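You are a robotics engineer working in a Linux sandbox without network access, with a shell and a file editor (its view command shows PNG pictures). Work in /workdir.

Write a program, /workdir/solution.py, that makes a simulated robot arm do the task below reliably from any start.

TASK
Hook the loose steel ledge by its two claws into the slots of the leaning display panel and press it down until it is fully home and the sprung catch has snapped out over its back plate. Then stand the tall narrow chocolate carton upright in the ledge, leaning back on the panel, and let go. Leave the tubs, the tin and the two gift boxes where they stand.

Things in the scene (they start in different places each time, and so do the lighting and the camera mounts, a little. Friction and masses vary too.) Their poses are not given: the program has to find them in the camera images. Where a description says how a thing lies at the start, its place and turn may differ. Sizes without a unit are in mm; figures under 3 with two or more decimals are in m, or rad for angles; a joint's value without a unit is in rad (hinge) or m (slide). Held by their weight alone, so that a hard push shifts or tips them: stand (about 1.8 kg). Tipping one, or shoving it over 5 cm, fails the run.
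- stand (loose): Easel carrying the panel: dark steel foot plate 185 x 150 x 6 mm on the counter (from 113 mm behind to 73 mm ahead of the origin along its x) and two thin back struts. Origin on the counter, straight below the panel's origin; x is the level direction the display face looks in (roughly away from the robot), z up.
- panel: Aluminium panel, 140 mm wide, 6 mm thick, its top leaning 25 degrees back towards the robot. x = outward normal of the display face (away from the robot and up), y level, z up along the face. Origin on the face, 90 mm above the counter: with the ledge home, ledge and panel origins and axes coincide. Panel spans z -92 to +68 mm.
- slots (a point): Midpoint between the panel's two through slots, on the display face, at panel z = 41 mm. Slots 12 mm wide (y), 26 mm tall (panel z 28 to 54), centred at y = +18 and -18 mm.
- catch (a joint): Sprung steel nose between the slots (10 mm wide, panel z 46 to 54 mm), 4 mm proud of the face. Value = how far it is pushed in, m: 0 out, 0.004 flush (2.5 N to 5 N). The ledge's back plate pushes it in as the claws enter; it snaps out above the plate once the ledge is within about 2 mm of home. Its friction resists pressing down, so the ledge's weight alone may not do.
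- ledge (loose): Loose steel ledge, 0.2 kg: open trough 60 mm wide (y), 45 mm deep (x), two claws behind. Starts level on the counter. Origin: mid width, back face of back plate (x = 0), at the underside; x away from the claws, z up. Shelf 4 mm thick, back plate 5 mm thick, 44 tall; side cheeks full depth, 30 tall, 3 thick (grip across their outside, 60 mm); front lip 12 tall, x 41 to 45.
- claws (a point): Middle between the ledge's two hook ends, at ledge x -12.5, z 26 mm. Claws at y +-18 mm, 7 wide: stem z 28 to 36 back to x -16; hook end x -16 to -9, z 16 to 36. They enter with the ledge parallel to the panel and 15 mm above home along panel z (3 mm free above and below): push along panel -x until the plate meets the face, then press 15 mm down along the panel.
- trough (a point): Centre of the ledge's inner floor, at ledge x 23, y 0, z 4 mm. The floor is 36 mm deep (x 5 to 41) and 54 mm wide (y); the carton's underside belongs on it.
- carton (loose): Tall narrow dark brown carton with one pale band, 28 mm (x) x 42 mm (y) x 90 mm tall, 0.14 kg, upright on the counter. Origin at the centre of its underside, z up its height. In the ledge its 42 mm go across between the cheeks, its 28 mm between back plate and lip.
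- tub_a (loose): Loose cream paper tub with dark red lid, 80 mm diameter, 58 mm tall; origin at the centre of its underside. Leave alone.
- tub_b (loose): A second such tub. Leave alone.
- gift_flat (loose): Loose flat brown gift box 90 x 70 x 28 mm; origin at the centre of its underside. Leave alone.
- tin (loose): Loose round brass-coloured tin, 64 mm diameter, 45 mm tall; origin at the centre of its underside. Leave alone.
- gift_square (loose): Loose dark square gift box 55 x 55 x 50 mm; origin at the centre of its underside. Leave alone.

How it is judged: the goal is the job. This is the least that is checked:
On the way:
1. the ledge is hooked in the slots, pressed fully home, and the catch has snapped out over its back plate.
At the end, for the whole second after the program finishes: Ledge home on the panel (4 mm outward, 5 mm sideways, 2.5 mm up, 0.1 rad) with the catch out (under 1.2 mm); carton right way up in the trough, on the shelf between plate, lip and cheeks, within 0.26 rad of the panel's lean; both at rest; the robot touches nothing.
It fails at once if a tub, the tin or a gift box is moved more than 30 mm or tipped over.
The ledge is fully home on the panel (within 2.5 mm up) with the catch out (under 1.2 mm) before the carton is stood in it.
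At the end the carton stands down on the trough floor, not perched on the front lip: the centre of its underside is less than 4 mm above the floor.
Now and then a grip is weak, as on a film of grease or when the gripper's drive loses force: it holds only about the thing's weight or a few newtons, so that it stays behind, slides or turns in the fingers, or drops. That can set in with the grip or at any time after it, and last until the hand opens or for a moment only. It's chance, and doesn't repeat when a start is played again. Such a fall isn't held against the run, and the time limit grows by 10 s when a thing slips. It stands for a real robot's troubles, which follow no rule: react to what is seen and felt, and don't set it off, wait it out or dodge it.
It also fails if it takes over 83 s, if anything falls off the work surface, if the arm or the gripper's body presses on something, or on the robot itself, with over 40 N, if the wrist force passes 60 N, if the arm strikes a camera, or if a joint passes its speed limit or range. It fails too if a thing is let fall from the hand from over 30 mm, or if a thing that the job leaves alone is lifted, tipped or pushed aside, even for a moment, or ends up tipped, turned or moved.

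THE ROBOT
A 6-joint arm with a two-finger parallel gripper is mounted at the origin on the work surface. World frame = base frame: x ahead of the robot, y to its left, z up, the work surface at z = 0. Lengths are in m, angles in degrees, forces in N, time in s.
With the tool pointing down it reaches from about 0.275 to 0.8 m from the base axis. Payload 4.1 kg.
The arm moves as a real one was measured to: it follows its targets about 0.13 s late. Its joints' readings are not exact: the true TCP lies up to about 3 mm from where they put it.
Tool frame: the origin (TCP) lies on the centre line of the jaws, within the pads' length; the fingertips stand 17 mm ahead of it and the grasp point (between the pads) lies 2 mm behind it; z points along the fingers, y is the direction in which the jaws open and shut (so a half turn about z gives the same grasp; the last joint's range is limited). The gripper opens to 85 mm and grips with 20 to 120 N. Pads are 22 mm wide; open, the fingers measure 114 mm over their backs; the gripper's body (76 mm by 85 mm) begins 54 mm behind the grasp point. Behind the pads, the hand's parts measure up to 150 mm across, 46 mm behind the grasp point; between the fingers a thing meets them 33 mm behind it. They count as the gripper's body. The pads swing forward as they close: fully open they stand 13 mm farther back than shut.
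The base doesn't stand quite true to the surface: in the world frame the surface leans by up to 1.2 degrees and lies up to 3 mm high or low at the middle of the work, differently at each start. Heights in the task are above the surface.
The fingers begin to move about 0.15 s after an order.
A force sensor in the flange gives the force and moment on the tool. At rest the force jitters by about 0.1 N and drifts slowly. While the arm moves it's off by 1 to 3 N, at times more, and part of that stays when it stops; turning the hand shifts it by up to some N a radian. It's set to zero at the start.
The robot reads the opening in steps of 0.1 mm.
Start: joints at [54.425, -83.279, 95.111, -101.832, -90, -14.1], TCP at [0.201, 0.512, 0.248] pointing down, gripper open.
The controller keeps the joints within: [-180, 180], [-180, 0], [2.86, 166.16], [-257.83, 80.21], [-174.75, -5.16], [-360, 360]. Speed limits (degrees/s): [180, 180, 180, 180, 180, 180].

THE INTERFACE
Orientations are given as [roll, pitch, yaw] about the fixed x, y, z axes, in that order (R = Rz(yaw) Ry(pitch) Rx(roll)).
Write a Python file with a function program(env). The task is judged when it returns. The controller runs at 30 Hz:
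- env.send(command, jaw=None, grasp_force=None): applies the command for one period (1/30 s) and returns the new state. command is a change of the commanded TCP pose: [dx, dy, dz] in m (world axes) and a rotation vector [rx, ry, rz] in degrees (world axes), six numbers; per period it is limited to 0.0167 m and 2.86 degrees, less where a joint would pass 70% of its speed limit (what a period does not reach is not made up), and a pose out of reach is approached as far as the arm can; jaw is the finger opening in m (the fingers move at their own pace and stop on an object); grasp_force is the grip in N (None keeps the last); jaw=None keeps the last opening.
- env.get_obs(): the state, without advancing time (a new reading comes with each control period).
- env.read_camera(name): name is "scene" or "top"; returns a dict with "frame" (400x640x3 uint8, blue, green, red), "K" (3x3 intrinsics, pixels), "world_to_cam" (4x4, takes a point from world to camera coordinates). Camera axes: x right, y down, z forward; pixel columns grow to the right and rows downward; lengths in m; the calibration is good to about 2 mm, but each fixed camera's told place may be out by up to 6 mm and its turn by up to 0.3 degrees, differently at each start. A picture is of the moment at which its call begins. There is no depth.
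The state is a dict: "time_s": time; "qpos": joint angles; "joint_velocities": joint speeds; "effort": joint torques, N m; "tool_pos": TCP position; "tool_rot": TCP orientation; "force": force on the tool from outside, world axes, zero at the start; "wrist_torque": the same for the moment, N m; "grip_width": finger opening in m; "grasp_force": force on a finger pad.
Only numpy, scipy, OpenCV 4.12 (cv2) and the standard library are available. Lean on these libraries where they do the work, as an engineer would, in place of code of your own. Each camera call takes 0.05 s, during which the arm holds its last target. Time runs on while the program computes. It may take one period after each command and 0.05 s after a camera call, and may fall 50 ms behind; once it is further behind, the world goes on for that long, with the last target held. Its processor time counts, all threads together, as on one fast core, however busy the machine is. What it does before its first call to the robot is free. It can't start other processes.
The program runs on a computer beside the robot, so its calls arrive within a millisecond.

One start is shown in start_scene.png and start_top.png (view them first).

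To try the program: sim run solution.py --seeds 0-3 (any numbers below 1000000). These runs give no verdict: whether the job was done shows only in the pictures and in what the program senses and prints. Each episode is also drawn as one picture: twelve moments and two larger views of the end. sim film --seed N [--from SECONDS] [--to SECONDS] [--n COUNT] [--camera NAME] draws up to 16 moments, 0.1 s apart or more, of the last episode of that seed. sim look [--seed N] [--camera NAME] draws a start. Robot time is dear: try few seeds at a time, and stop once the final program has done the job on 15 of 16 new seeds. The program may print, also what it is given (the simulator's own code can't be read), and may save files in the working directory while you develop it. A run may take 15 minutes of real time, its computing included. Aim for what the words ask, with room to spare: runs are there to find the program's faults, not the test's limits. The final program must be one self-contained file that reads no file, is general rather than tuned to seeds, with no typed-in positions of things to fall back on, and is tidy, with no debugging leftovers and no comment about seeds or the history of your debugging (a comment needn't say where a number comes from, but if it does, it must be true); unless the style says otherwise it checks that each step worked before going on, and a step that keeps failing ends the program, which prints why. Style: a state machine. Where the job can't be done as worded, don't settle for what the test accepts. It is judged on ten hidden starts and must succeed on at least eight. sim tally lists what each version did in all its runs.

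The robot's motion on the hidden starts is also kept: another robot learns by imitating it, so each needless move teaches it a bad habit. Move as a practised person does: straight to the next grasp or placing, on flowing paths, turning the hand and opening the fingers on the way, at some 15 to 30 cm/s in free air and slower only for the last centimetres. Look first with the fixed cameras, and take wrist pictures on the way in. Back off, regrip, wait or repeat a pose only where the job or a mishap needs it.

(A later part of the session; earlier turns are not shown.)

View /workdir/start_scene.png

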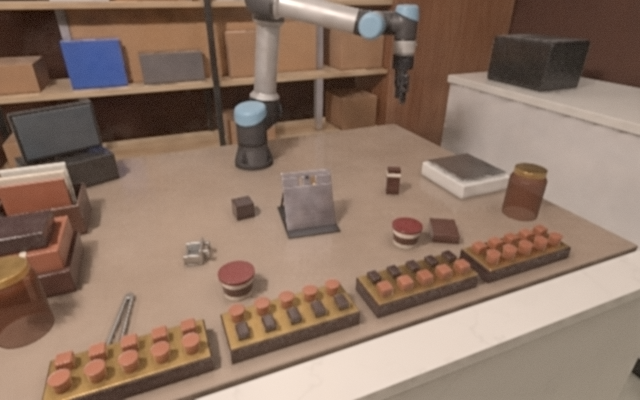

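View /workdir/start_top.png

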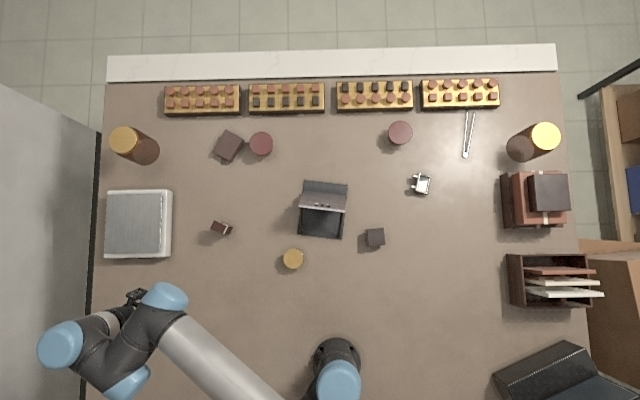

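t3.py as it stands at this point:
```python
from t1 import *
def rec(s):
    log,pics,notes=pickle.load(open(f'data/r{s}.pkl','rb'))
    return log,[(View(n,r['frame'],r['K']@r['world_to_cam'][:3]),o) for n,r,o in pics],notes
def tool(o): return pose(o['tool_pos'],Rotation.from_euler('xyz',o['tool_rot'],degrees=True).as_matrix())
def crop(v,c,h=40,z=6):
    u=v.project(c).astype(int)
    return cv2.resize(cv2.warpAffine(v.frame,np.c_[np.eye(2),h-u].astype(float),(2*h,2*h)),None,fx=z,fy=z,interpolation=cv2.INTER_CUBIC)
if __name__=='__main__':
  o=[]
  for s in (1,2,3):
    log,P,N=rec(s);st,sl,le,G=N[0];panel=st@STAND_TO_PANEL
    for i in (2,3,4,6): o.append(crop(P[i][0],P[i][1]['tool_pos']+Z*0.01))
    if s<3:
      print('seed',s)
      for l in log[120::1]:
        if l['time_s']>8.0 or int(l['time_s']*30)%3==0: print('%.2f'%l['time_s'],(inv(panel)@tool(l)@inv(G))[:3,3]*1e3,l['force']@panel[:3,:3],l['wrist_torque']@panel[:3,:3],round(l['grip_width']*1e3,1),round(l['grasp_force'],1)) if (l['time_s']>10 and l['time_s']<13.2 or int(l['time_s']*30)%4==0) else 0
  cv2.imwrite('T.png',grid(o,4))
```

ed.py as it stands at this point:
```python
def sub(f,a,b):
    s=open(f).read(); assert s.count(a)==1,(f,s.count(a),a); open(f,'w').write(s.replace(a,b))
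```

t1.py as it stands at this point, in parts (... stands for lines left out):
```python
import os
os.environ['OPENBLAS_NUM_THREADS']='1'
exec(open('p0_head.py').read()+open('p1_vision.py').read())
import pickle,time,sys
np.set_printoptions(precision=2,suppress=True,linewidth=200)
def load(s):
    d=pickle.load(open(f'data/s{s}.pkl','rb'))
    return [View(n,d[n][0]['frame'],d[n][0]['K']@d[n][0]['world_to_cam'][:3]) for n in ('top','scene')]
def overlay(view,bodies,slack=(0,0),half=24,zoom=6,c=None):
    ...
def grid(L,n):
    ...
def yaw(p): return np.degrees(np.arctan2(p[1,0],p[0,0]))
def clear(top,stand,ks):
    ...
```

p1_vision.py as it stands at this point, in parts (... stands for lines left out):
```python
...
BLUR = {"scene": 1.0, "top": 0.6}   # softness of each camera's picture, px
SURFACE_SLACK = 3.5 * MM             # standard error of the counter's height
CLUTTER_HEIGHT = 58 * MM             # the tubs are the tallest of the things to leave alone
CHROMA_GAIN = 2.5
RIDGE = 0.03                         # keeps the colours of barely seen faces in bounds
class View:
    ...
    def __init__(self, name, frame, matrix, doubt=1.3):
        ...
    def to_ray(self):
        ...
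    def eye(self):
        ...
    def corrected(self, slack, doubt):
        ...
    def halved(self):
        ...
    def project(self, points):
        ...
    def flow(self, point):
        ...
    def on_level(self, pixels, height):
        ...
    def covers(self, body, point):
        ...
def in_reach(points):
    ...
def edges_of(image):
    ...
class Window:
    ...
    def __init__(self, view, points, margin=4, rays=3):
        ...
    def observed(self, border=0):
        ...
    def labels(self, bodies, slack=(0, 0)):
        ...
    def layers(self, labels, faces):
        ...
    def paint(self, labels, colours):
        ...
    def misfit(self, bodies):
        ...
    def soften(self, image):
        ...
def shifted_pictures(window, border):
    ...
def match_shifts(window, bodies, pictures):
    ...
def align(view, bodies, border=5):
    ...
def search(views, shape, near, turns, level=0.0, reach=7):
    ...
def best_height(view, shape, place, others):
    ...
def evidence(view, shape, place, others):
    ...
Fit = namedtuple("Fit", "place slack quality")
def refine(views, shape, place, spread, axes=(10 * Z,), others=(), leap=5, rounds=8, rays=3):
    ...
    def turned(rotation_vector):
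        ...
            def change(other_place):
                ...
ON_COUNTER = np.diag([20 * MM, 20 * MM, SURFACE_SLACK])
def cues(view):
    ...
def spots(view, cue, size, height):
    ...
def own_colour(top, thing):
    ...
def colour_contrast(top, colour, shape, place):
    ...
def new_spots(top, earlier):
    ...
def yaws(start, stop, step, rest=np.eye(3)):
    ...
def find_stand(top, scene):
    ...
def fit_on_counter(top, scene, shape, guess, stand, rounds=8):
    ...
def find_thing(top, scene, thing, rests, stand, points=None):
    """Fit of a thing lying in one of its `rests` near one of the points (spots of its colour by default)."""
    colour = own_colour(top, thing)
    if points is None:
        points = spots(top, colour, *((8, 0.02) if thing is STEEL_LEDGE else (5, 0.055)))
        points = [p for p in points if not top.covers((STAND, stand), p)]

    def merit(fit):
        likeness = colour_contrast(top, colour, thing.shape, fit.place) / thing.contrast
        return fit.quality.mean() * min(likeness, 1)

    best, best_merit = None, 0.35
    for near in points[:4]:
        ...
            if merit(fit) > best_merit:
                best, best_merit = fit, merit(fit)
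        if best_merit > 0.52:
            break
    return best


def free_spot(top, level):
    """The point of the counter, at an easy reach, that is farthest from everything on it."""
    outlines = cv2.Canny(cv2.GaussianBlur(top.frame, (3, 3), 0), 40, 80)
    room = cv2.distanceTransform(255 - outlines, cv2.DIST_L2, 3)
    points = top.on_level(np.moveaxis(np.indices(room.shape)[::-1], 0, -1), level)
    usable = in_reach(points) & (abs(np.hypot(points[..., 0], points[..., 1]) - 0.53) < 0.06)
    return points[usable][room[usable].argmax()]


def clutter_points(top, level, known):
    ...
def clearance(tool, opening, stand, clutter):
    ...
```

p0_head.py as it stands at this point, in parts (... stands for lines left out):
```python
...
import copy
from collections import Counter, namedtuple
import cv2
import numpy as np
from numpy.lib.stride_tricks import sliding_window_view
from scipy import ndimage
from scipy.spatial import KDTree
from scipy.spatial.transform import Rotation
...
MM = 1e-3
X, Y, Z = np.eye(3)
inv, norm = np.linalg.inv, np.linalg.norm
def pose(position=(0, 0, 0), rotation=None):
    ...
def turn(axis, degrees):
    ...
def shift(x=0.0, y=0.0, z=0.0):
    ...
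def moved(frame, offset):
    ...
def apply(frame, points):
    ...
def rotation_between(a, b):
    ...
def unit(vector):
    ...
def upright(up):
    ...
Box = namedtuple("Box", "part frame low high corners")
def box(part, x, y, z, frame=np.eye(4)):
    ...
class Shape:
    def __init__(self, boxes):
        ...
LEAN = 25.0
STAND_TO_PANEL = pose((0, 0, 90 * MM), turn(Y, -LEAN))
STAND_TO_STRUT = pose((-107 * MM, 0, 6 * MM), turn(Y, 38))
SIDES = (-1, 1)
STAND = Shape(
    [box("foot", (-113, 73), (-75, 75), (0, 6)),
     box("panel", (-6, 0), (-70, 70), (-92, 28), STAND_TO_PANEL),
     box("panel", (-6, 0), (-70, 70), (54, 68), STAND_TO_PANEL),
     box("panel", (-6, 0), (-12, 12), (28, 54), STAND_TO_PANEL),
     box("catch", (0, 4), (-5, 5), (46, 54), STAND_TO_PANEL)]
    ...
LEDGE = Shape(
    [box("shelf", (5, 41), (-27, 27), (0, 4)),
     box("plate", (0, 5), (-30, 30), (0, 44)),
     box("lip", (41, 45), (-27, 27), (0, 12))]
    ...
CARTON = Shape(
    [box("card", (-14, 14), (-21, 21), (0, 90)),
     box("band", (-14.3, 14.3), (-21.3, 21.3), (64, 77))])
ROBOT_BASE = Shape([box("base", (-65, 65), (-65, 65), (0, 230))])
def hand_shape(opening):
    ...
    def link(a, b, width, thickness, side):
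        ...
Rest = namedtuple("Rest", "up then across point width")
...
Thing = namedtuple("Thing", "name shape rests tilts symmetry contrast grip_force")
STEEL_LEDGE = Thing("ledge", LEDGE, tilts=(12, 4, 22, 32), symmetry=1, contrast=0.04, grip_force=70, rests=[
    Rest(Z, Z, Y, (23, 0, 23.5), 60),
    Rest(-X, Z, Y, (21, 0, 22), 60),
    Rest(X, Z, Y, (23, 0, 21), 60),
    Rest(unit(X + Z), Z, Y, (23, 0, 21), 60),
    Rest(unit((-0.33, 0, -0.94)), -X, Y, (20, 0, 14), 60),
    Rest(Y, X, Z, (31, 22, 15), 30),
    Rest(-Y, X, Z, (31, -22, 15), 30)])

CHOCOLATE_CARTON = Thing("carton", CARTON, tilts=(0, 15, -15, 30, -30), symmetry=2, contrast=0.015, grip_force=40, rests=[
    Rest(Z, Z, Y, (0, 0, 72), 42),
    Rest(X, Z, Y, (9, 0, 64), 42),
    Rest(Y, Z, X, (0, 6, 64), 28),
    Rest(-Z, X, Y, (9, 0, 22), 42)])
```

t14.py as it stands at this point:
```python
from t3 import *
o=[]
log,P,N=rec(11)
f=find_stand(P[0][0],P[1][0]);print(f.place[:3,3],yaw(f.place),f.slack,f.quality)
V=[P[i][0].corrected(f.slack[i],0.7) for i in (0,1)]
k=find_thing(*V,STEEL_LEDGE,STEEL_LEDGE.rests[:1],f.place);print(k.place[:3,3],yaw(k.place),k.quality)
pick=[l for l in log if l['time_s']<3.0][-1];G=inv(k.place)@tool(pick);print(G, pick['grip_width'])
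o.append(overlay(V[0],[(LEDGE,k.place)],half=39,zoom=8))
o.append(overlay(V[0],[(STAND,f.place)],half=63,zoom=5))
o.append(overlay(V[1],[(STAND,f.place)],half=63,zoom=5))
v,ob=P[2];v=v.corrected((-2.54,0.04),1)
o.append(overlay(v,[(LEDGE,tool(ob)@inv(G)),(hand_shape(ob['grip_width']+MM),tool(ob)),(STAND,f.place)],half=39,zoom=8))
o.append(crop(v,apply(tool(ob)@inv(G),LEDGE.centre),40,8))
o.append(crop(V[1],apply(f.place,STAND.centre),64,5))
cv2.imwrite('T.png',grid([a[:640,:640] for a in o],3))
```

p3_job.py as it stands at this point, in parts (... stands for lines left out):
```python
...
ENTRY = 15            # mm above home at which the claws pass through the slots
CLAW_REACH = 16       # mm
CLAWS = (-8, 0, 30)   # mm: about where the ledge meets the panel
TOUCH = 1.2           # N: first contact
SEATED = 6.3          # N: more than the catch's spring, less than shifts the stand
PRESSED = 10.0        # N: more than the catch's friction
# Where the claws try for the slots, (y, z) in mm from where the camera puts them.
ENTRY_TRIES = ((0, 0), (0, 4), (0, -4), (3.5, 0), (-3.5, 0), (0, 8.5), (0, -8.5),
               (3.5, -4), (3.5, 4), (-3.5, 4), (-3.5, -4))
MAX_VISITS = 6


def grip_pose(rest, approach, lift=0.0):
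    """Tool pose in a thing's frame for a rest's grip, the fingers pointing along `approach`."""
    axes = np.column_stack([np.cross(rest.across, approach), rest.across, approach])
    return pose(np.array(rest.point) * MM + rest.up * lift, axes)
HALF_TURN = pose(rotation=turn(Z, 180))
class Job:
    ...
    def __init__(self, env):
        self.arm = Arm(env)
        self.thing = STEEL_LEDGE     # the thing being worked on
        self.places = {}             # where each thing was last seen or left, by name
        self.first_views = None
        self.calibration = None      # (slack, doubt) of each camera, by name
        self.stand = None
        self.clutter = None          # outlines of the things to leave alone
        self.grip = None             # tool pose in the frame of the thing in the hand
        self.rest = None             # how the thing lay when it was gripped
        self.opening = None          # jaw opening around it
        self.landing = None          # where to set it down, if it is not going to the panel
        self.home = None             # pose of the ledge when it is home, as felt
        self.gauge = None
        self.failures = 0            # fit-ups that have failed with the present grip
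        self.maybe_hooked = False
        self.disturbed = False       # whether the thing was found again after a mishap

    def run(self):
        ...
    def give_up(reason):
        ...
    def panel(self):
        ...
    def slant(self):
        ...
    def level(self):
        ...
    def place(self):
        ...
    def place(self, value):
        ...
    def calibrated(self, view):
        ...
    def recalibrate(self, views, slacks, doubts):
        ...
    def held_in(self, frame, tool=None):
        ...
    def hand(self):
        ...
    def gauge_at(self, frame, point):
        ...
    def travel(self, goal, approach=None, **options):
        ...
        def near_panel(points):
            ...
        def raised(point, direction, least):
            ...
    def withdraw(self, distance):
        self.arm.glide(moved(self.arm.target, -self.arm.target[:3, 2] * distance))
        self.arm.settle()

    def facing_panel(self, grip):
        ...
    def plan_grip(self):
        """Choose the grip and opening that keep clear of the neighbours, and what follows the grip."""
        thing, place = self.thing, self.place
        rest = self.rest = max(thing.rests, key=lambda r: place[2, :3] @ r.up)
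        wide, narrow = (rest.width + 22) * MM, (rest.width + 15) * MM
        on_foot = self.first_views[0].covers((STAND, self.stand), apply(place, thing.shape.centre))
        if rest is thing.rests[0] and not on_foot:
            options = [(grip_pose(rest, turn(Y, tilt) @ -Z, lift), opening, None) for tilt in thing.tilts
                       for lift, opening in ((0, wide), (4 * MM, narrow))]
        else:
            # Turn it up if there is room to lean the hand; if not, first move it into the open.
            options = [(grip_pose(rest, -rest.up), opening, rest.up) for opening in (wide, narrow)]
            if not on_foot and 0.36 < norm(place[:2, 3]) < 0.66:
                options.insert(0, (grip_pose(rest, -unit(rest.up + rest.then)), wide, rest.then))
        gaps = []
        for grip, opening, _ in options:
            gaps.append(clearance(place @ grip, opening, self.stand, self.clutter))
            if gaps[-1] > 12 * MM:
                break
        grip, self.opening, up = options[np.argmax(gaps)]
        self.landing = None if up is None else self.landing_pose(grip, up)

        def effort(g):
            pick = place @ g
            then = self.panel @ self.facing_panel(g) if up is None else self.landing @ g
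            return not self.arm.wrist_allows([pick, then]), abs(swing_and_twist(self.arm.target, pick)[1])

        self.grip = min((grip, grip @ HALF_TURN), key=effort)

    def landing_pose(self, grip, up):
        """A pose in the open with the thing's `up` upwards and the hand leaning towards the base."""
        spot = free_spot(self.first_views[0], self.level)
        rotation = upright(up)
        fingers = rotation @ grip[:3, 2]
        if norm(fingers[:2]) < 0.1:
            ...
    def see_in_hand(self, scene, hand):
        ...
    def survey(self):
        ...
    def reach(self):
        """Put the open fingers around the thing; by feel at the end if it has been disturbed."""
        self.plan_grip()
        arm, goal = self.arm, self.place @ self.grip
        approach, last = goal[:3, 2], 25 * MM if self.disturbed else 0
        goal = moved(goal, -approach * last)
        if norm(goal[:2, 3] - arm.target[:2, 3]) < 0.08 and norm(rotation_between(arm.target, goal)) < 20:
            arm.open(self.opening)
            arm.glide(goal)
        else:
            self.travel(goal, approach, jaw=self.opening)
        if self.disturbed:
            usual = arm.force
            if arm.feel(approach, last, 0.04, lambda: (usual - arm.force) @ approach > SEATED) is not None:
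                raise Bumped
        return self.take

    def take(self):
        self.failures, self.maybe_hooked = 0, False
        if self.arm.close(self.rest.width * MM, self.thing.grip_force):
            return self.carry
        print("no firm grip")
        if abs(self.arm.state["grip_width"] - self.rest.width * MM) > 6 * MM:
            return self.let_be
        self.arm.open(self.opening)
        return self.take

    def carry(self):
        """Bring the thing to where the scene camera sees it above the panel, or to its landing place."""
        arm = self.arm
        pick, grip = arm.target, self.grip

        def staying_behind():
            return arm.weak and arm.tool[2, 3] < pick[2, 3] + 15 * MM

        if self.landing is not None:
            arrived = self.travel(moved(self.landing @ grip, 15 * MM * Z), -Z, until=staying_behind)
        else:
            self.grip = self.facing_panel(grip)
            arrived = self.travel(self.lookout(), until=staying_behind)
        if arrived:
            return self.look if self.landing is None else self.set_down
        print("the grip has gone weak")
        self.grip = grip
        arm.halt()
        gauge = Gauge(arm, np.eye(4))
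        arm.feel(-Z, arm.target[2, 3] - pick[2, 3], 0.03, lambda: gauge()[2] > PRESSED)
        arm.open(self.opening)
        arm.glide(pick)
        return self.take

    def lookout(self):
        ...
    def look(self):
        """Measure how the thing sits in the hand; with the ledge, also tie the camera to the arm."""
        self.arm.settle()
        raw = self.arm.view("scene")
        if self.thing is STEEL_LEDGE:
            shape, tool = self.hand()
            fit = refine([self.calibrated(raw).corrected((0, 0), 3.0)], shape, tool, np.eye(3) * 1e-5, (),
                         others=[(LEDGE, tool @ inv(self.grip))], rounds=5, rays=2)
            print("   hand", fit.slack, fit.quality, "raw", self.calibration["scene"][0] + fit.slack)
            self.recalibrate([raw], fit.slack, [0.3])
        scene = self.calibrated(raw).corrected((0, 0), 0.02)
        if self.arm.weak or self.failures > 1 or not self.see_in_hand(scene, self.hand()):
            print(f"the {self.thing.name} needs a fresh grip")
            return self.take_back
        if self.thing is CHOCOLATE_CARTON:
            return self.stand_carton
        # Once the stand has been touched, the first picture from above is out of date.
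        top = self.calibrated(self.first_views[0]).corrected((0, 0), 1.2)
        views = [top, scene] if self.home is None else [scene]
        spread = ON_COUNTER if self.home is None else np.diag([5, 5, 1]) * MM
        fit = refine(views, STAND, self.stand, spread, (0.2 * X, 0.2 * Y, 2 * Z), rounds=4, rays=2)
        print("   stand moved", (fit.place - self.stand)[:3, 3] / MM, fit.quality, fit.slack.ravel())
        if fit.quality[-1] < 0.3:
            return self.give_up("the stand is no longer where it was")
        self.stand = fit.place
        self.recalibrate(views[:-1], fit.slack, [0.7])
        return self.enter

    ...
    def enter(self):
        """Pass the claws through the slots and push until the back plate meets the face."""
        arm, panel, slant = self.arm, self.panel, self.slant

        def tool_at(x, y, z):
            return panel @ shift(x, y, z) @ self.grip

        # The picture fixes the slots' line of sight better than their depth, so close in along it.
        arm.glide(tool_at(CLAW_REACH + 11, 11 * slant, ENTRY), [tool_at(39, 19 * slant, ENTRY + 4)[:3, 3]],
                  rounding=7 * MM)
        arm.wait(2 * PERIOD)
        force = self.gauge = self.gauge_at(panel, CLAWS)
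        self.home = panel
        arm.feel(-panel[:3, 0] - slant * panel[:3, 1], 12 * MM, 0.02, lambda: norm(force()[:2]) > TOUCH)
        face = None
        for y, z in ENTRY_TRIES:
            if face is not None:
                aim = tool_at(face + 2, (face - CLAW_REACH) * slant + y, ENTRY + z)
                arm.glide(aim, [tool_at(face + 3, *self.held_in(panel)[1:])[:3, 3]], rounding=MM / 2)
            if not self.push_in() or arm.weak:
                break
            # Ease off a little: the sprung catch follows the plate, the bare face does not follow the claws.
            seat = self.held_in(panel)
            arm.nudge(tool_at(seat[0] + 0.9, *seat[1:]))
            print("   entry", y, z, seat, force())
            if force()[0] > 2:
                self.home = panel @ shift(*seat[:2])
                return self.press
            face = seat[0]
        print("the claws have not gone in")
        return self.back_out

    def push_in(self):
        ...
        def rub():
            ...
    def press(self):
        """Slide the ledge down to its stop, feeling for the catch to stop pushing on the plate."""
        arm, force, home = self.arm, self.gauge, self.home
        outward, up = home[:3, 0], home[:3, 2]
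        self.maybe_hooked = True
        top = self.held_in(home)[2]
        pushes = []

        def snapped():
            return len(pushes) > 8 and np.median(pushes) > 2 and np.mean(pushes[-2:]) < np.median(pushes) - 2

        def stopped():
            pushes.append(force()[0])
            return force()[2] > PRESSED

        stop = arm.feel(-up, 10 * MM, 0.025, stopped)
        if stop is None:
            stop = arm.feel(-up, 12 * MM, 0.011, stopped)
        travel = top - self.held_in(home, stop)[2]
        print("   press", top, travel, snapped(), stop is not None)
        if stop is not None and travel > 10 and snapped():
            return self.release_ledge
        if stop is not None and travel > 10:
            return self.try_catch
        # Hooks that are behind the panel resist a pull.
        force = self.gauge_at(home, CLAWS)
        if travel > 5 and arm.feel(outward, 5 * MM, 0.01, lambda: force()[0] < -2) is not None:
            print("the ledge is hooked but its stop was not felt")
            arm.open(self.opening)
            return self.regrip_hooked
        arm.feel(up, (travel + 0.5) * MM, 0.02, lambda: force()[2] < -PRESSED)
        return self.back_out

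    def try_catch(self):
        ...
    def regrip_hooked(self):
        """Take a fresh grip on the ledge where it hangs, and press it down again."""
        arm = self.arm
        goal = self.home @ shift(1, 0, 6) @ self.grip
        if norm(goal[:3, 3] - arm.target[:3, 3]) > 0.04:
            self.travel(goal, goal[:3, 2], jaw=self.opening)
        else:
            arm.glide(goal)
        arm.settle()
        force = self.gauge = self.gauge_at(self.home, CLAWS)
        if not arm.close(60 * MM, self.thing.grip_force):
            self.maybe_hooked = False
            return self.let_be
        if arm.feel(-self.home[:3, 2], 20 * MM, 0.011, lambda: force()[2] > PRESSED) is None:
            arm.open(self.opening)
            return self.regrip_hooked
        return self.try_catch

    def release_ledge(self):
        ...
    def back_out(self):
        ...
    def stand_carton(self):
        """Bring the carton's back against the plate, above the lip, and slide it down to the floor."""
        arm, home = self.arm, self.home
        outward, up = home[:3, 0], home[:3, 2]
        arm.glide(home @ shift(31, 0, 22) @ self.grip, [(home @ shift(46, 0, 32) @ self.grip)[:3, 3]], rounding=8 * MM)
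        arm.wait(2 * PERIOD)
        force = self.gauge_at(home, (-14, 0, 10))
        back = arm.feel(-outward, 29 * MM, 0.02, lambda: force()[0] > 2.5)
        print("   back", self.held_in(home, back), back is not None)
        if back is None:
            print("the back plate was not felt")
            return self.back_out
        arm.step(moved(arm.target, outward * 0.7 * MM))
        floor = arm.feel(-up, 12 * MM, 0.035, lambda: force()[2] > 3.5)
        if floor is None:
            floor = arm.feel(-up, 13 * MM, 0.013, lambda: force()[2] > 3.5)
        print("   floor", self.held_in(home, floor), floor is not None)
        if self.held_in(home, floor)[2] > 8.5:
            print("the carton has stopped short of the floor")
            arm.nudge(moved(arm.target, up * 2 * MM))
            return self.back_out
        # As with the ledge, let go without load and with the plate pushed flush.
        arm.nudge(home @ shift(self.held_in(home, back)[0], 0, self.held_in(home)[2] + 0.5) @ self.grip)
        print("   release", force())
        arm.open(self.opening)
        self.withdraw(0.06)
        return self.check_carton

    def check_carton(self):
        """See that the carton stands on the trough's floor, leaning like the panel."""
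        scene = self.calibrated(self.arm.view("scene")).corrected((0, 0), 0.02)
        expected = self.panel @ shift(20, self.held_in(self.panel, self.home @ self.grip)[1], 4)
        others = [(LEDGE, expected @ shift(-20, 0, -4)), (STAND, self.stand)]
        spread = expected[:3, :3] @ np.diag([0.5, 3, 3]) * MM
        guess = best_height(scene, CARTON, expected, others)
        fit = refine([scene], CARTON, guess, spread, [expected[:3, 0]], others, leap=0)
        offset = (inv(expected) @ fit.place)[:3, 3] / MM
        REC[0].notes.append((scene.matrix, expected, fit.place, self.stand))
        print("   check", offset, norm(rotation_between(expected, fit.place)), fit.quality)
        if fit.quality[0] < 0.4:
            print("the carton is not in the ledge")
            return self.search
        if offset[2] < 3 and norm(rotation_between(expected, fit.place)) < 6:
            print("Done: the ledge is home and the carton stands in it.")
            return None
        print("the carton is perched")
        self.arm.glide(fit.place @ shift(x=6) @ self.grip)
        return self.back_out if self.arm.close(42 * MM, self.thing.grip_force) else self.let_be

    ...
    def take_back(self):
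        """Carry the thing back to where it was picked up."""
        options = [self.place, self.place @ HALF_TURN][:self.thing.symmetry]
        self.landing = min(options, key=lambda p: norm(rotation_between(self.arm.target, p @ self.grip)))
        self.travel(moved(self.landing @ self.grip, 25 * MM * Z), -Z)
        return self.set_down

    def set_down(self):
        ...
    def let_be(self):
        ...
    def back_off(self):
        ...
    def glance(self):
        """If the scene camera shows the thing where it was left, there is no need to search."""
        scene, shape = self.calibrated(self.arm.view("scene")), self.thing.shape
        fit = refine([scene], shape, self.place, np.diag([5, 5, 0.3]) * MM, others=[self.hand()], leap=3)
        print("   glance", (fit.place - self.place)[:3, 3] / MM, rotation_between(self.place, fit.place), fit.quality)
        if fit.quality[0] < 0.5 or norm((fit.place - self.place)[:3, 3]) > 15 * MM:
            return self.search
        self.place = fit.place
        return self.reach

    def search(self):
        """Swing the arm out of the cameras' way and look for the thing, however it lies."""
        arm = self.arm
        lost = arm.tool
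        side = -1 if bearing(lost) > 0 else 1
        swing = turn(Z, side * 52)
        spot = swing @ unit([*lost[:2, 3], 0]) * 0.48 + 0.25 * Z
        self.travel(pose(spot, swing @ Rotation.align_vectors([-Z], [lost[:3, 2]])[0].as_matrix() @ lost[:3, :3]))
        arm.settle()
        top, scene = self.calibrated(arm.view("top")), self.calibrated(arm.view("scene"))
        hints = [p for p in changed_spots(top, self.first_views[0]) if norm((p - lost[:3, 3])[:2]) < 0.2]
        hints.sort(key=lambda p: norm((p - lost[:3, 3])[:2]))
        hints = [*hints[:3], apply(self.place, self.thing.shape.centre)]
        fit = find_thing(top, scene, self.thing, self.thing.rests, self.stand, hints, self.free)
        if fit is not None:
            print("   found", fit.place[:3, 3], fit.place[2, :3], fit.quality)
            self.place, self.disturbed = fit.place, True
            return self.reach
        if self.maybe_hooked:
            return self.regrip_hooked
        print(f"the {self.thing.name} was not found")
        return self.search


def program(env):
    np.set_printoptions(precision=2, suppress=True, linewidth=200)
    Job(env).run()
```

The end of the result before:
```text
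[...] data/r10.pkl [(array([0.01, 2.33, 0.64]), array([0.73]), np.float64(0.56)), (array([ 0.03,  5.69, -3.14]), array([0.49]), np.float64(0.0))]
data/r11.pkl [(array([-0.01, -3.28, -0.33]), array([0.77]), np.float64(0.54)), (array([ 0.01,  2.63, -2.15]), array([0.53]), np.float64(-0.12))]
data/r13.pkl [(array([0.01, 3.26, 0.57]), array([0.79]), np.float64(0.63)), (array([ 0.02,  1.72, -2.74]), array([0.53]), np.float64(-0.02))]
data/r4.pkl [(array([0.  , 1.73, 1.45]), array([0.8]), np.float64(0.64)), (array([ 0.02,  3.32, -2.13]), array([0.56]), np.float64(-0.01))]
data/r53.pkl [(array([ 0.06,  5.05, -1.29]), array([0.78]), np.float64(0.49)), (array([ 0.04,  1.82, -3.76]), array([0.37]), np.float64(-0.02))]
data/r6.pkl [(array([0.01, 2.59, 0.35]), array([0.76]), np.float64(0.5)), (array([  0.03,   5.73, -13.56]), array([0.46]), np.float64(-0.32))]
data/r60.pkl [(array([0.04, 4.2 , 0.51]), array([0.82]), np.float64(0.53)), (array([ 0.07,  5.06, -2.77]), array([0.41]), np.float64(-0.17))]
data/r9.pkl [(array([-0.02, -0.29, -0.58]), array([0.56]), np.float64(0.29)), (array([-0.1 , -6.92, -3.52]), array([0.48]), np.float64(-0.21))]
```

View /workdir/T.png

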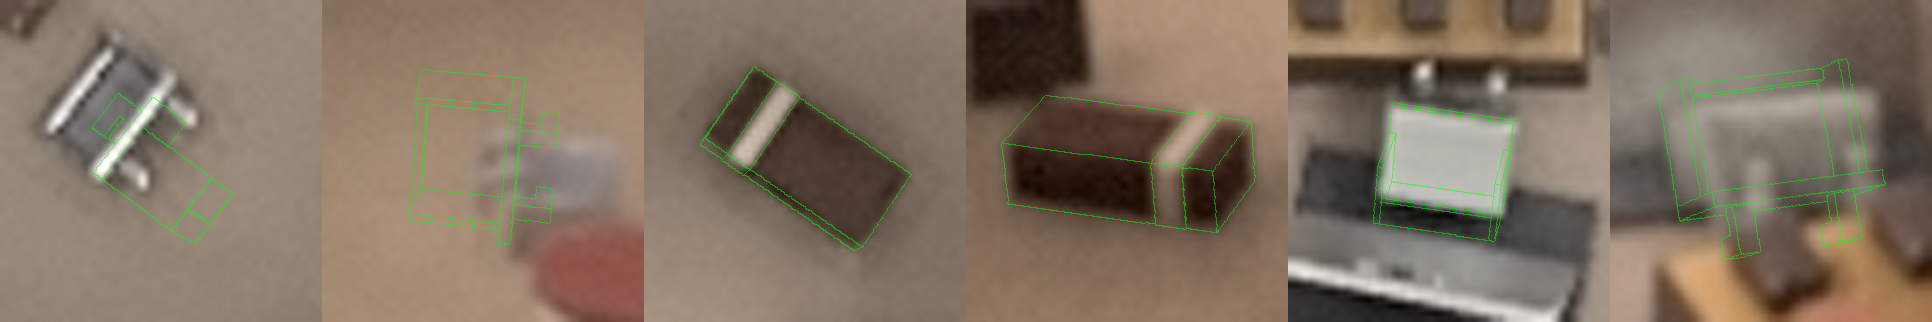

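```bash
cd /workdir; cat > t18.py <<'E'
from t3 import *
def ld(f):
    log,pics,notes=pickle.load(open(f,'rb'))
    return log,[(View(n,r['frame'],r['K']@r['world_to_cam'][:3]),o) for n,r,o in pics],notes
o=[]
for s,th in ((8,STEEL_LEDGE),(12,STEEL_LEDGE)):
    log,P,N=ld(f'drops/a{s}.pkl')
    f=find_stand(P[0][0],P[1][0]);i=[i for i,(v,_) in enumerate(P) if v.name=='top'][1]
    V=[P[i+j][0].corrected(f.slack[j],0.7) for j in (0,1)]
    near=new_spots(V[0],P[0][0])[0];stand=f.place;top,scene=V
    cube=near+0.04*np.array(np.meshgrid(*[SIDES]*3)).reshape(3,-1).T
    W=[Window(v,cube,margin=2,rays=2) for v in V];oth=[(STAND,stand)]
    base=[w.misfit(oth).sum() for w in W]
    R=[]
    for rest in th.rests:
        turns=yaws(0,360,12,upright(rest.up))
        for g in search(V if 0 else [top],th.shape,near,turns,stand[2,3])[:3]:
            k=refine([top],th.shape,g,ON_COUNTER,leap=2,rounds=3)
            k2=refine(V,th.shape,k.place,ON_COUNTER)
            e=[1-w.misfit([(th.shape,k.place),*oth]).sum()/b for w,b in zip(W,base)]
            e2=[1-Window(v.corrected(sl,1),cube,margin=2,rays=2).misfit([(th.shape,k2.place),*oth]).sum()/b for v,sl,b in zip(V,k2.slack,base)]
            R.append((sum(e2),rest.up,k.quality,np.array(e),k2.quality,np.array(e2),k2))
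    R.sort(key=lambda r:-r[0])
    for r in R[:8]:print(s,*r[1:6],r[6].place[:3,3])
    for r in R[:3]:o+=[overlay(v,[(th.shape,r[6].place)],of,22,7,c=near) for v,of in zip(V,r[6].slack)]
cv2.imwrite('T.png',grid(o,6))
E
python3 t18.py
```

View /workdir/T.png

```text
8 [0. 0. 1.] [0.72] [0.68 0.17] [0.77 0.44] [0.76 0.1 ] [ 0.55  0.31 -0.  ]
8 [0. 0. 1.] [0.57] [0.61 0.12] [0.76 0.41] [0.72 0.08] [ 0.55  0.31 -0.  ]
8 [0.71 0.   0.71] [0.46] [0.43 0.04] [0.49 0.22] [0.44 0.13] [ 0.57  0.33 -0.  ]
8 [1. 0. 0.] [0.42] [0.38 0.03] [0.44 0.16] [0.41 0.15] [0.55 0.31 0.02]
8 [-0.33  0.   -0.94] [0.43] [0.44 0.03] [0.46 0.23] [0.48 0.08] [0.55 0.31 0.03]
8 [0. 0. 1.] [0.51] [0.46 0.06] [0.54 0.22] [0.49 0.06] [ 0.58  0.35 -0.  ]
8 [1. 0. 0.] [0.38] [0.34 0.03] [0.41 0.16] [0.37 0.15] [0.55 0.31 0.02]
8 [-1. -0. -0.] [0.41] [0.35 0.01] [0.44 0.22] [0.38 0.12] [0.55 0.32 0.05]
Traceback (most recent call last):
  File "/workdir/t18.py", line 25, in <module>
    for r in R[:3]:o+=[overlay(v,[(th.shape,r[6].place)],of,22,7,c=near) for v,of in zip(V,r[6].slack)]
                       ~~~~~~~^^^^^^^^^^^^^^^^^^^^^^^^^^^^^^^^^^^^^^^^^^
  File "/workdir/t1.py", line 17, in overlay
    im[e]=im[e]*0.5+np.array([0,127,0])
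          ~~^^^
IndexError: boolean index did not match indexed array along axis 1; size of axis is 322 but size of corresponding boolean axis is 315
```

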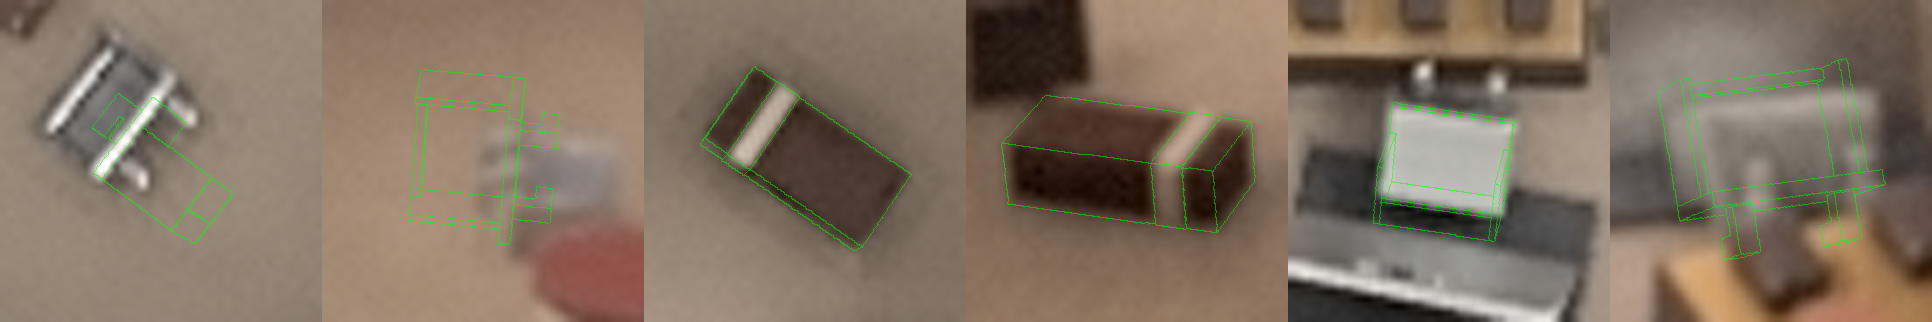

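```bash
cd /workdir; sed -i 's/,22,7,c=near)/,22,7,c=near+1e-4)/' t18.py; python3 t18.py | tail -8
```

View /workdir/T.png

```text
12 [1. 0. 0.] [0.63] [0.6  0.12] [0.63 0.31] [0.58 0.15] [0.8  0.09 0.02]
12 [1. 0. 0.] [0.61] [0.61 0.11] [0.63 0.32] [0.58 0.14] [0.8  0.09 0.02]
12 [-1. -0. -0.] [0.7] [0.55 0.02] [0.82 0.16] [0.6  0.01] [0.75 0.1  0.05]
12 [-1. -0. -0.] [0.75] [0.55 0.02] [0.83 0.16] [0.56 0.01] [0.75 0.1  0.05]
12 [1. 0. 0.] [0.79] [0.56 0.08] [0.8  0.24] [0.45 0.1 ] [0.76 0.09 0.01]
12 [-1. -0. -0.] [0.79] [0.58 0.05] [0.8  0.13] [0.51 0.04] [0.8  0.09 0.04]
12 [0.71 0.   0.71] [0.71] [0.64 0.06] [0.72 0.25] [0.42 0.05] [ 0.78  0.1  -0.  ]
12 [-0.33  0.   -0.94] [0.56] [0.4  0.03] [0.52 0.14] [0.4  0.04] [0.77 0.08 0.04]
```

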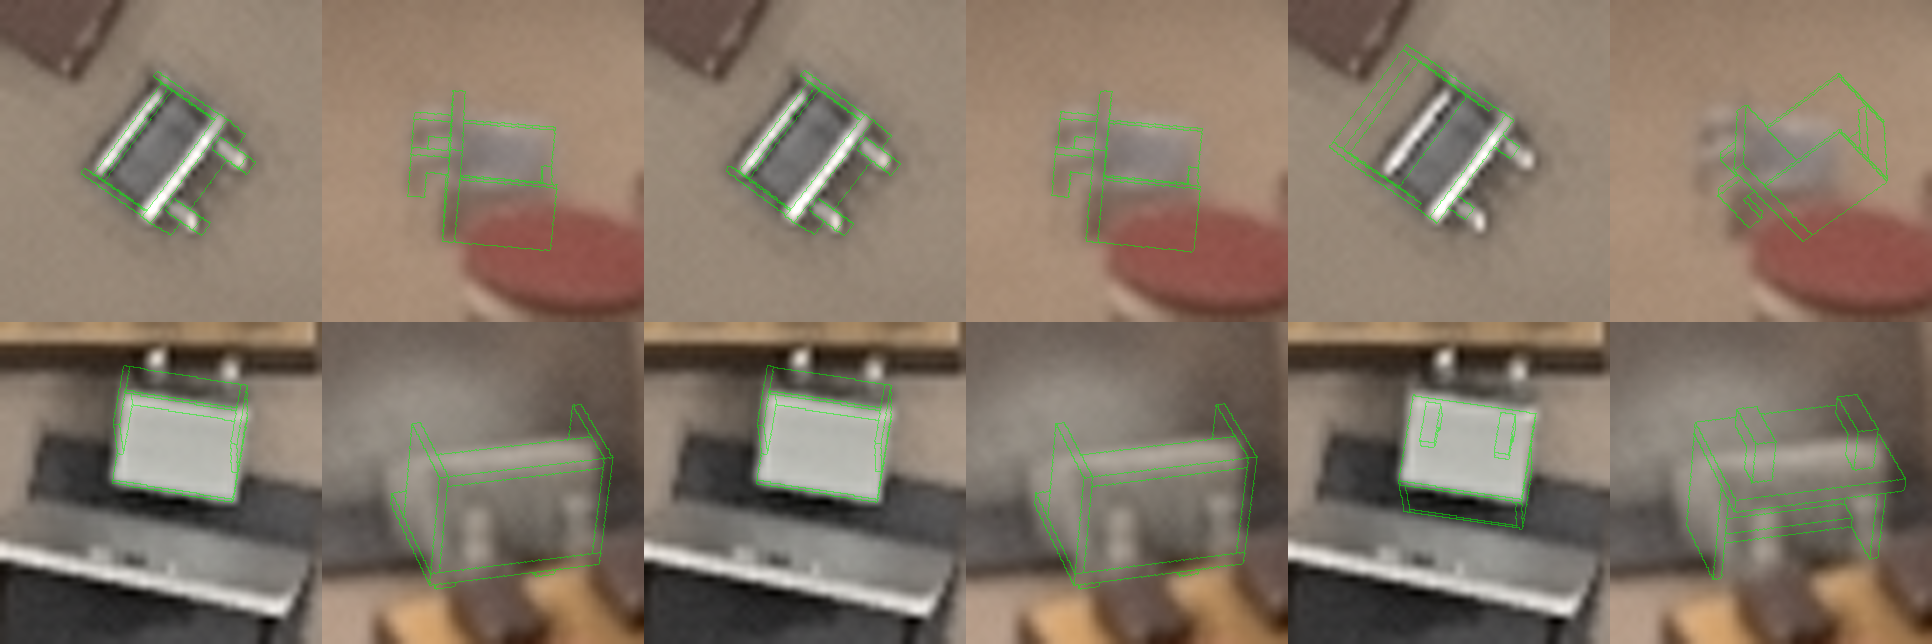

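```bash
cd /workdir; cat > e3.py <<'E'
from ed import sub
V='p1_vision.py';J='p3_job.py'
s=open(V).read()
a=s.index("    def merit(fit)");b=s.index("def free_spot")
s=s[:a]+'''    def likeness(fit):
        return min(colour_contrast(top, colour, thing.shape, fit.place) / thing.contrast, 1)

    best, best_merit = None, 0.35
    for near in points[:4]:
        window = Window(top, near + 0.04 * np.array([X + Y, -X - Y]), rays=2)
        edges = window.misfit([(STAND, stand)]).sum()

        def share(fit):
            """How much of all there is to see about the point a fit explains."""
            place = moved(fit.place, np.linalg.pinv(top.flow(near)) @ fit.slack[0])
            return (1 - window.misfit([(thing.shape, place), (STAND, stand)]).sum() / edges) * likeness(fit)

        rough = []
        for rest in rests:
            turns = yaws(0, 360 / (thing.symmetry if abs(rest.up[2]) == 1 else 1), 12, upright(rest.up))
            guesses = search([top], thing.shape, near, turns, stand[2, 3])[:6 if len(rests) == 1 else 3]
            rough += [refine([top], thing.shape, g, ON_COUNTER, leap=2, rounds=3) for g in guesses]
        rough.sort(key=share, reverse=True)
        fits = [fit_on_counter(top, scene, thing.shape, guess.place, stand) for guess in rough[:2 + len(rests)]]
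        fit = max(fits, key=lambda f: share(f) + 0.5 * f.quality[1:].sum())
        if fit.quality.mean() * likeness(fit) > best_merit:
            best, best_merit = fit, fit.quality.mean() * likeness(fit)
        if best_merit > 0.52:
            break
    return best


'''+s[b:]
open(V,'w').write(s)
E
cp p1_vision.py p1_old.py; python3 t1.py 0 64 > before.txt; python3 e3.py; python3 t1.py 0 64 > after.txt; python3 - <<'E'
import re,numpy as np
def P(f):
    R=[]
    for l in open(f):
        r=[]
        for x in l.split('|')[1:3]:
            n=[float(v) for v in re.findall(r'-?\d+\.?\d*',x)];r.append((n[:4],float(re.search(r'(\d\.\d\d)s',x).group(1))))
        R.append(r)
    return R
A,B=P('before.txt'),P('after.txt')
for s,(a,b) in enumerate(zip(A,B)):
    for i in (0,1):
        d=np.array(a[i][0])-b[i][0];d[3]=(d[3]+90*(2-i))%(180*(2-i))-90*(2-i)
        if abs(d).max()>1.5:print(s,i,a[i],b[i])
print(np.mean([a[0][1]+a[1][1] for a in A]),np.mean([a[0][1]+a[1][1] for a in B]),np.max([a[0][1]+a[1][1] for a in B]))
E
python3 t17.py | head -6
```

```text
9 0 ([523.98, 369.86, 0.72, 134.0], 0.16) ([524.66, 369.49, 0.81, 136.0], 0.17)
9 1 ([404.68, -381.99, 4.05, -3.0], 0.09) ([404.44, -381.7, 3.94, 175.0], 0.1)
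12 1 ([531.5, 290.94, -4.19, 23.0], 0.08) ([531.5, 290.94, -4.16, 21.0], 0.09)
19 1 ([489.12, -262.75, -0.0, 11.0], 0.09) ([488.99, -262.63, -0.04, 9.0], 0.09)
20 0 ([522.99, 197.74, -4.07, 138.0], 0.17) ([524.27, 199.3, -3.88, 138.0], 0.18)
29 1 ([544.95, 273.99, -5.48, 54.0], 0.1) ([543.72, 272.98, -5.45, 60.0], 0.09)
52 0 ([416.6, -154.96, -1.04, -33.0], 0.17) ([413.08, -153.49, -2.05, -27.0], 0.16)
58 0 ([558.99, 234.31, -1.03, 108.0], 0.16) ([559.14, 236.7, 1.16, 113.0], 0.69)
0.28015625 0.29500000000000004 0.8099999999999999
8 [[0.56, 0.32], [0.37, -0.4], [0.37, -0.5], [0.17, -0.38], [0.15, -0.44], [0.29, -0.43], [0.25, -0.35], [0.22, -0.45], [0.6, -0.01], [0.59, 0.09], [0.49, 0.1]]
0.7106760459999999 (array([ 0.55,  0.31, -0.  ]), array([0., 0., 1.]), array([0.77, 0.44]))
9 [[0.49, -0.1], [0.35, 0.38], [0.44, 0.35], [0.3, 0.5], [0.23, 0.24], [0.28, 0.15], [0.59, 0.11], [0.22, 0.48], [0.37, 0.24], [0.44, 0.47], [0.2, 0.33], [0.19, 0.4], [0.38, 0.15], [0.37, 0.46], [0.33, -0.15], [0.29, 0.31], [0.46, -0.18], [0.49, 0.0]]
0.2615119699999999 (array([ 0.45, -0.16,  0.02]), array([1., 0., 0.]), array([0.85, 0.81]))
12 [[0.76, 0.1], [0.3, -0.04], [0.48, 0.27], [0.31, 0.07], [0.31, 0.15], [0.51, 0.16], [0.37, 0.27], [0.42, -0.03], [0.41, 0.27], [0.43, 0.07], [0.37, -0.06], [0.44, 0.15], [0.57, 0.17], [0.38, -0.1], [0.58, 0.28], [0.27, 0.24], [0.37, 0.09]]
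1.9507042290000003 (array([0.8 , 0.09, 0.02]), array([1., 0., 0.]), array([0.63, 0.32]))
```

```bash
cd /workdir; cat > t19.py <<'E'
from t1 import *
import t1
old={};exec(open('p0_head.py').read()+open('p1_old.py').read(),old)
o=[]
for s,i in ((52,0),(58,0),(20,0),(29,1)):
    V=load(s);f=find_stand(*V);V=[v.corrected(o_,0.7) for v,o_ in zip(V,f.slack)]
    for g in (old,vars(t1)):
        th=g[('STEEL_LEDGE','CHOCOLATE_CARTON')[i]]
        k=g['find_thing'](*V,th,th.rests[:1],f.place);print(s,yaw(k.place),k.quality)
        o+=[overlay(v,[(th.shape,k.place)],of,19,8) for v,of in zip(V,[*k.slack,(0,0)])]
cv2.imwrite('T.png',grid(o,4))
E
python3 t19.py
```

View /workdir/T.png

```text
52 -33.300320797281294 [0.53 0.56]
52 -26.905306091254612 [0.55 0.53]
58 108.37703175085191 [0.69]
58 112.87046863424689 [0.51 0.33]
20 138.46845947522397 [0.64 0.64]
20 138.07275426152412 [0.62 0.63]
29 53.92834489851513 [0.74 0.88]
29 59.724786580881066 [0.75 0.86]
```

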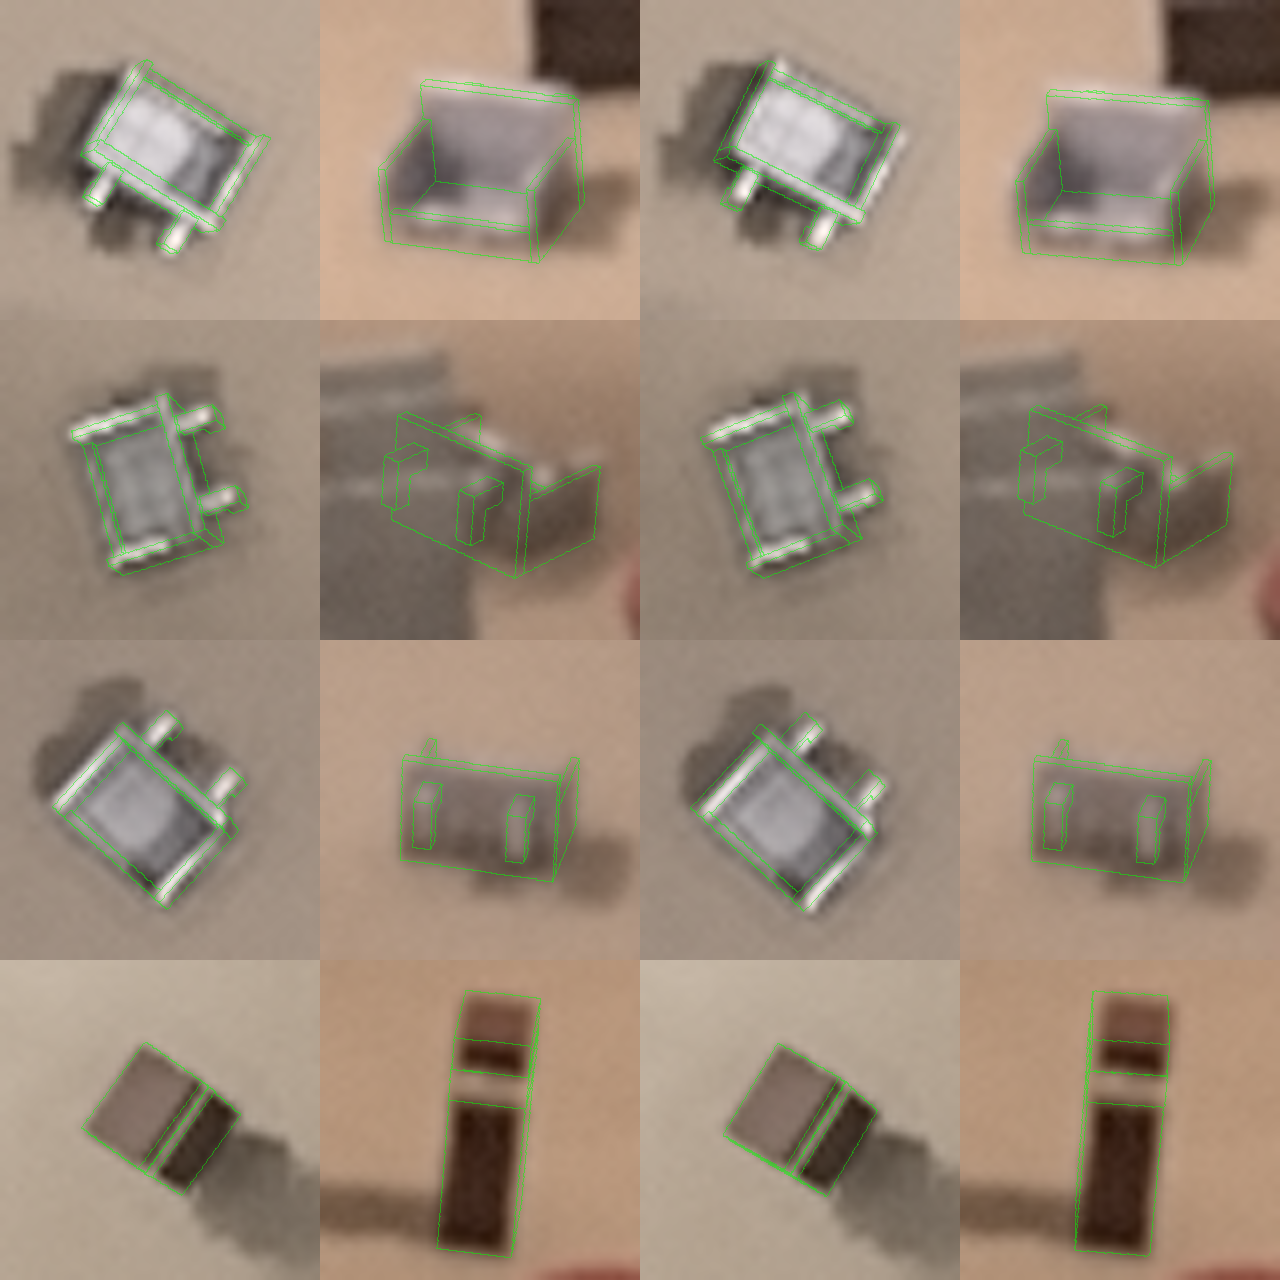

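```bash
cd /workdir; cat > e4.py <<'E'
from ed import sub
V='p1_vision.py';J='p3_job.py'
sub(V,"share(f) + 0.5 * f.quality[1:].sum()","share(f) + 2 * f.quality.mean()")
s=open(J).read()
# search
a=s.index("    def search(self):");b=s.index("def program")
s=s[:a]+'''    def search(self):
        """Swing the arm out of the cameras' way and look for the thing, however it lies."""
        arm, lost = self.arm, self.arm.target
        aside = turn(Z, np.copysign(PARKING, bearing(lost) + 10))
        rotation = turn(Z, np.copysign(PARKING, bearing(lost) + 10) - bearing(lost))
        rotation = rotation @ Rotation.align_vectors([-Z], [lost[:3, 2]])[0].as_matrix() @ lost[:3, :3]
        self.travel(pose(aside @ (0.5, 0, 0.25), rotation))
        arm.settle()
        top, scene = self.calibrated(arm.view("top")), self.calibrated(arm.view("scene"))
        points = [p for p in new_spots(top, self.first_views[0]) if abs(bearing(pose(p))) < PARKING - 22]
        points = [*points[:3], apply(self.place, self.thing.shape.centre)]
        fit = find_thing(top, scene, self.thing, self.thing.rests, self.stand, points)
        if fit is None:
            print(f"the {self.thing.name} was not found")
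            return self.search
        print("   found", fit.place[:3, 3], fit.place[2, :3], fit.quality)
        self.place, self.disturbed = fit.place, True
        return self.reach


'''+s[b:]
open(J,'w').write(s)
sub(J,'''        aside = turn(Z, np.copysign(PARKING, bearing(lost) + 10))
        rotation = turn(Z, np.copysign(PARKING, bearing(lost) + 10) - bearing(lost))
        rotation = rotation @ Rotation.align_vectors([-Z], [lost[:3, 2]])[0].as_matrix() @ lost[:3, :3]
        self.travel(pose(aside @ (0.5, 0, 0.25), rotation))
''','''        aside = np.copysign(PARKING, bearing(lost))
        rotation = turn(Z, aside - bearing(lost)) @ upright(-lost[:3, 2]) @ lost[:3, :3]
        self.travel(pose(turn(Z, aside) @ (0.48, 0, 0.25), rotation))
''')
sub(J,"MAX_VISITS = 6","PARKING = 72          # degrees: bearing at which the arm hides nothing from the cameras\nMAX_VISITS = 6")
# glance
sub(J,'''        fit = refine([scene], shape, self.place, np.diag([5, 5, 0.3]) * MM, others=[self.hand()], leap=3)
        print("   glance", (fit.place - self.place)[:3, 3] / MM, rotation_between(self.place, fit.place), fit.quality)
        if fit.quality[0] < 0.5 or norm((fit.place - self.place)[:3, 3]) > 15 * MM:
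            return self.search
        self.place = fit.place
''','''        others = [self.hand(), (STAND, self.stand)]
        fit = refine([scene], shape, self.place, np.diag([5, 5, 0.3]) * MM, others=others, leap=3)
        seen = evidence(scene.corrected(fit.slack[0], 0), shape, fit.place, others)
        print("   glance", (fit.place - self.place)[:3, 3] / MM, rotation_between(self.place, fit.place), fit.quality, seen)
        if fit.quality[0] < 0.5 or seen < 0.2 or norm((fit.place - self.place)[:3, 3]) > 15 * MM:
            return self.search
        self.place, self.disturbed = fit.place, True
''')
# final check
sub(J,'''        print("   check", offset, norm(rotation_between(expected, fit.place)), fit.quality)
        if fit.quality[0] < 0.4:
''','''        print("   check", offset, norm(rotation_between(expected, fit.place)), fit.quality, evidence(scene, CARTON, fit.place, others))
        if evidence(scene, CARTON, fit.place, others) < 0.12:
''')
sub(J,'''        if offset[2] < 3 and norm(rotation_between(expected, fit.place)) < 6:''','''        if self.seated and offset[2] < 3 and norm(rotation_between(expected, fit.place)) < 6:''')
sub(J,'''        print("the carton is perched")
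        self.arm.glide(fit.place @ shift(x=6) @ self.grip)
''','''        print("the carton is not properly seated")
        self.failures = 0
        goal = self.home @ shift(23, offset[1], 4 + offset[2]) @ self.grip
        self.arm.glide(goal, [goal[:3, 3] - goal[:3, 2] * 0.04], rounding=8 * MM)
''')
sub(J,'''        arm.open(self.opening)
        self.withdraw(0.06)
        return self.check_carton
''','''        self.seated = floor is not None
        arm.open(self.opening)
        self.withdraw(0.06)
        return self.check_carton
''')
sub(J,'''        outward, up = home[:3, 0], home[:3, 2]
        arm.glide(home @ shift(31''','''        outward, up = home[:3, 0], home[:3, 2]
        self.at_panel, self.seated = True, False
        arm.glide(home @ shift(31''')
s=open(J).read().replace("maybe_hooked","at_panel");open(J,'w').write(s)
sub(J,'''        self.at_panel = False
        self.disturbed''','''        self.at_panel = False        # whether the thing, if lost now, may stay on the panel
        self.seated = False          # whether the carton was felt to reach the trough's floor
        self.disturbed''')
sub(J,'''        self.at_panel = True
        top =''','''        top =''')
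sub(J,'''        self.home = panel
''','''        self.home, self.at_panel = panel, True
''')
sub(J,'''        self.arm.settle()
        raw = self.arm.view("scene")
''','''        self.at_panel = False
        self.arm.settle()
        raw = self.arm.view("scene")
''')
sub(J,"        self.failures, self.at_panel = 0, False\n","        self.failures = 0\n")
sub(J,'''        arm.open(self.opening)
        if arm.tool[2, 3] < self.level + 0.16:
            self.withdraw(0.05)
        return self.glance
''','''        arm.open(self.opening)
        if self.at_panel and self.thing is STEEL_LEDGE:
            return self.regrip_hooked
        if self.at_panel or arm.tool[2, 3] < self.level + 0.16:
            self.withdraw(0.05)
        return self.check_carton if self.at_panel else self.glance
''')
sub(J,'''            print("the carton is not in the ledge")
''','''            print("the carton is not in the ledge")
            self.at_panel = False
''')
sub(J,'''        if norm(goal[:3, 3] - arm.target[:3, 3]) > 0.04:
            self.travel(goal, goal[:3, 2], jaw=self.opening)
        else:
            arm.glide(goal)
''','''        arm.glide(goal, [goal[:3, 3] - goal[:3, 2] * min(norm(goal[:3, 3] - arm.target[:3, 3]) / 2, 0.03)], speed=0.06)
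''')
# weak in carry
sub(J,'''        def staying_behind():
            return arm.weak and arm.tool[2, 3] < pick[2, 3] + 15 * MM

''','')
s=open(J).read().replace("until=staying_behind","until=lambda: arm.weak");open(J,'w').write(s)
sub(J,'''        self.grip = grip
        arm.halt()
''','''        self.grip = grip
        if arm.tool[2, 3] > pick[2, 3] + 15 * MM:
            return self.take_back
        arm.halt()
''')
sub(J,'''        self.travel(moved(self.landing @ self.grip, 25 * MM * Z), -Z)
        return self.set_down
''','''        goal = moved(self.landing @ self.grip, 25 * MM * Z)
        if norm(goal[:2, 3] - self.arm.target[:2, 3]) < 0.02:
            self.arm.glide(goal)
        else:
            self.travel(goal, -Z)
        return self.set_down
''')
# clearance veto
sub(J,'''        self.grip = min((grip, grip @ HALF_TURN), key=effort)
''','''        self.grip = min((grip, grip @ HALF_TURN), key=effort)
        return clearance(place @ grip, self.opening, self.stand, None) > 0
''')
E
python3 e4.py; python3 t19.py; python3 t17.py | head -6 | grep array; grep -n "plan_grip" p3_job.py
```

```text
52 -33.300320797281294 [0.53 0.56]
52 -26.905306091254612 [0.55 0.53]
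58 108.37703175085191 [0.69]
58 108.37703175085191 [0.69]
20 138.46845947522397 [0.64 0.64]
20 138.46845947522397 [0.64 0.64]
29 53.92834489851513 [0.74 0.88]
29 59.724786580881066 [0.75 0.86]
0.6700870919999999 (array([ 0.55,  0.31, -0.  ]), array([0., 0., 1.]), array([0.77, 0.44]))
0.22489586399999983 (array([ 0.45, -0.16,  0.02]), array([1., 0., 0.]), array([0.87, 0.81]))
0.6378628440000003 (array([ 0.77,  0.09, -0.  ]), array([0.71, 0.  , 0.71]), array([0.81]))
150:    def plan_grip(self):
232:        self.plan_grip()
```

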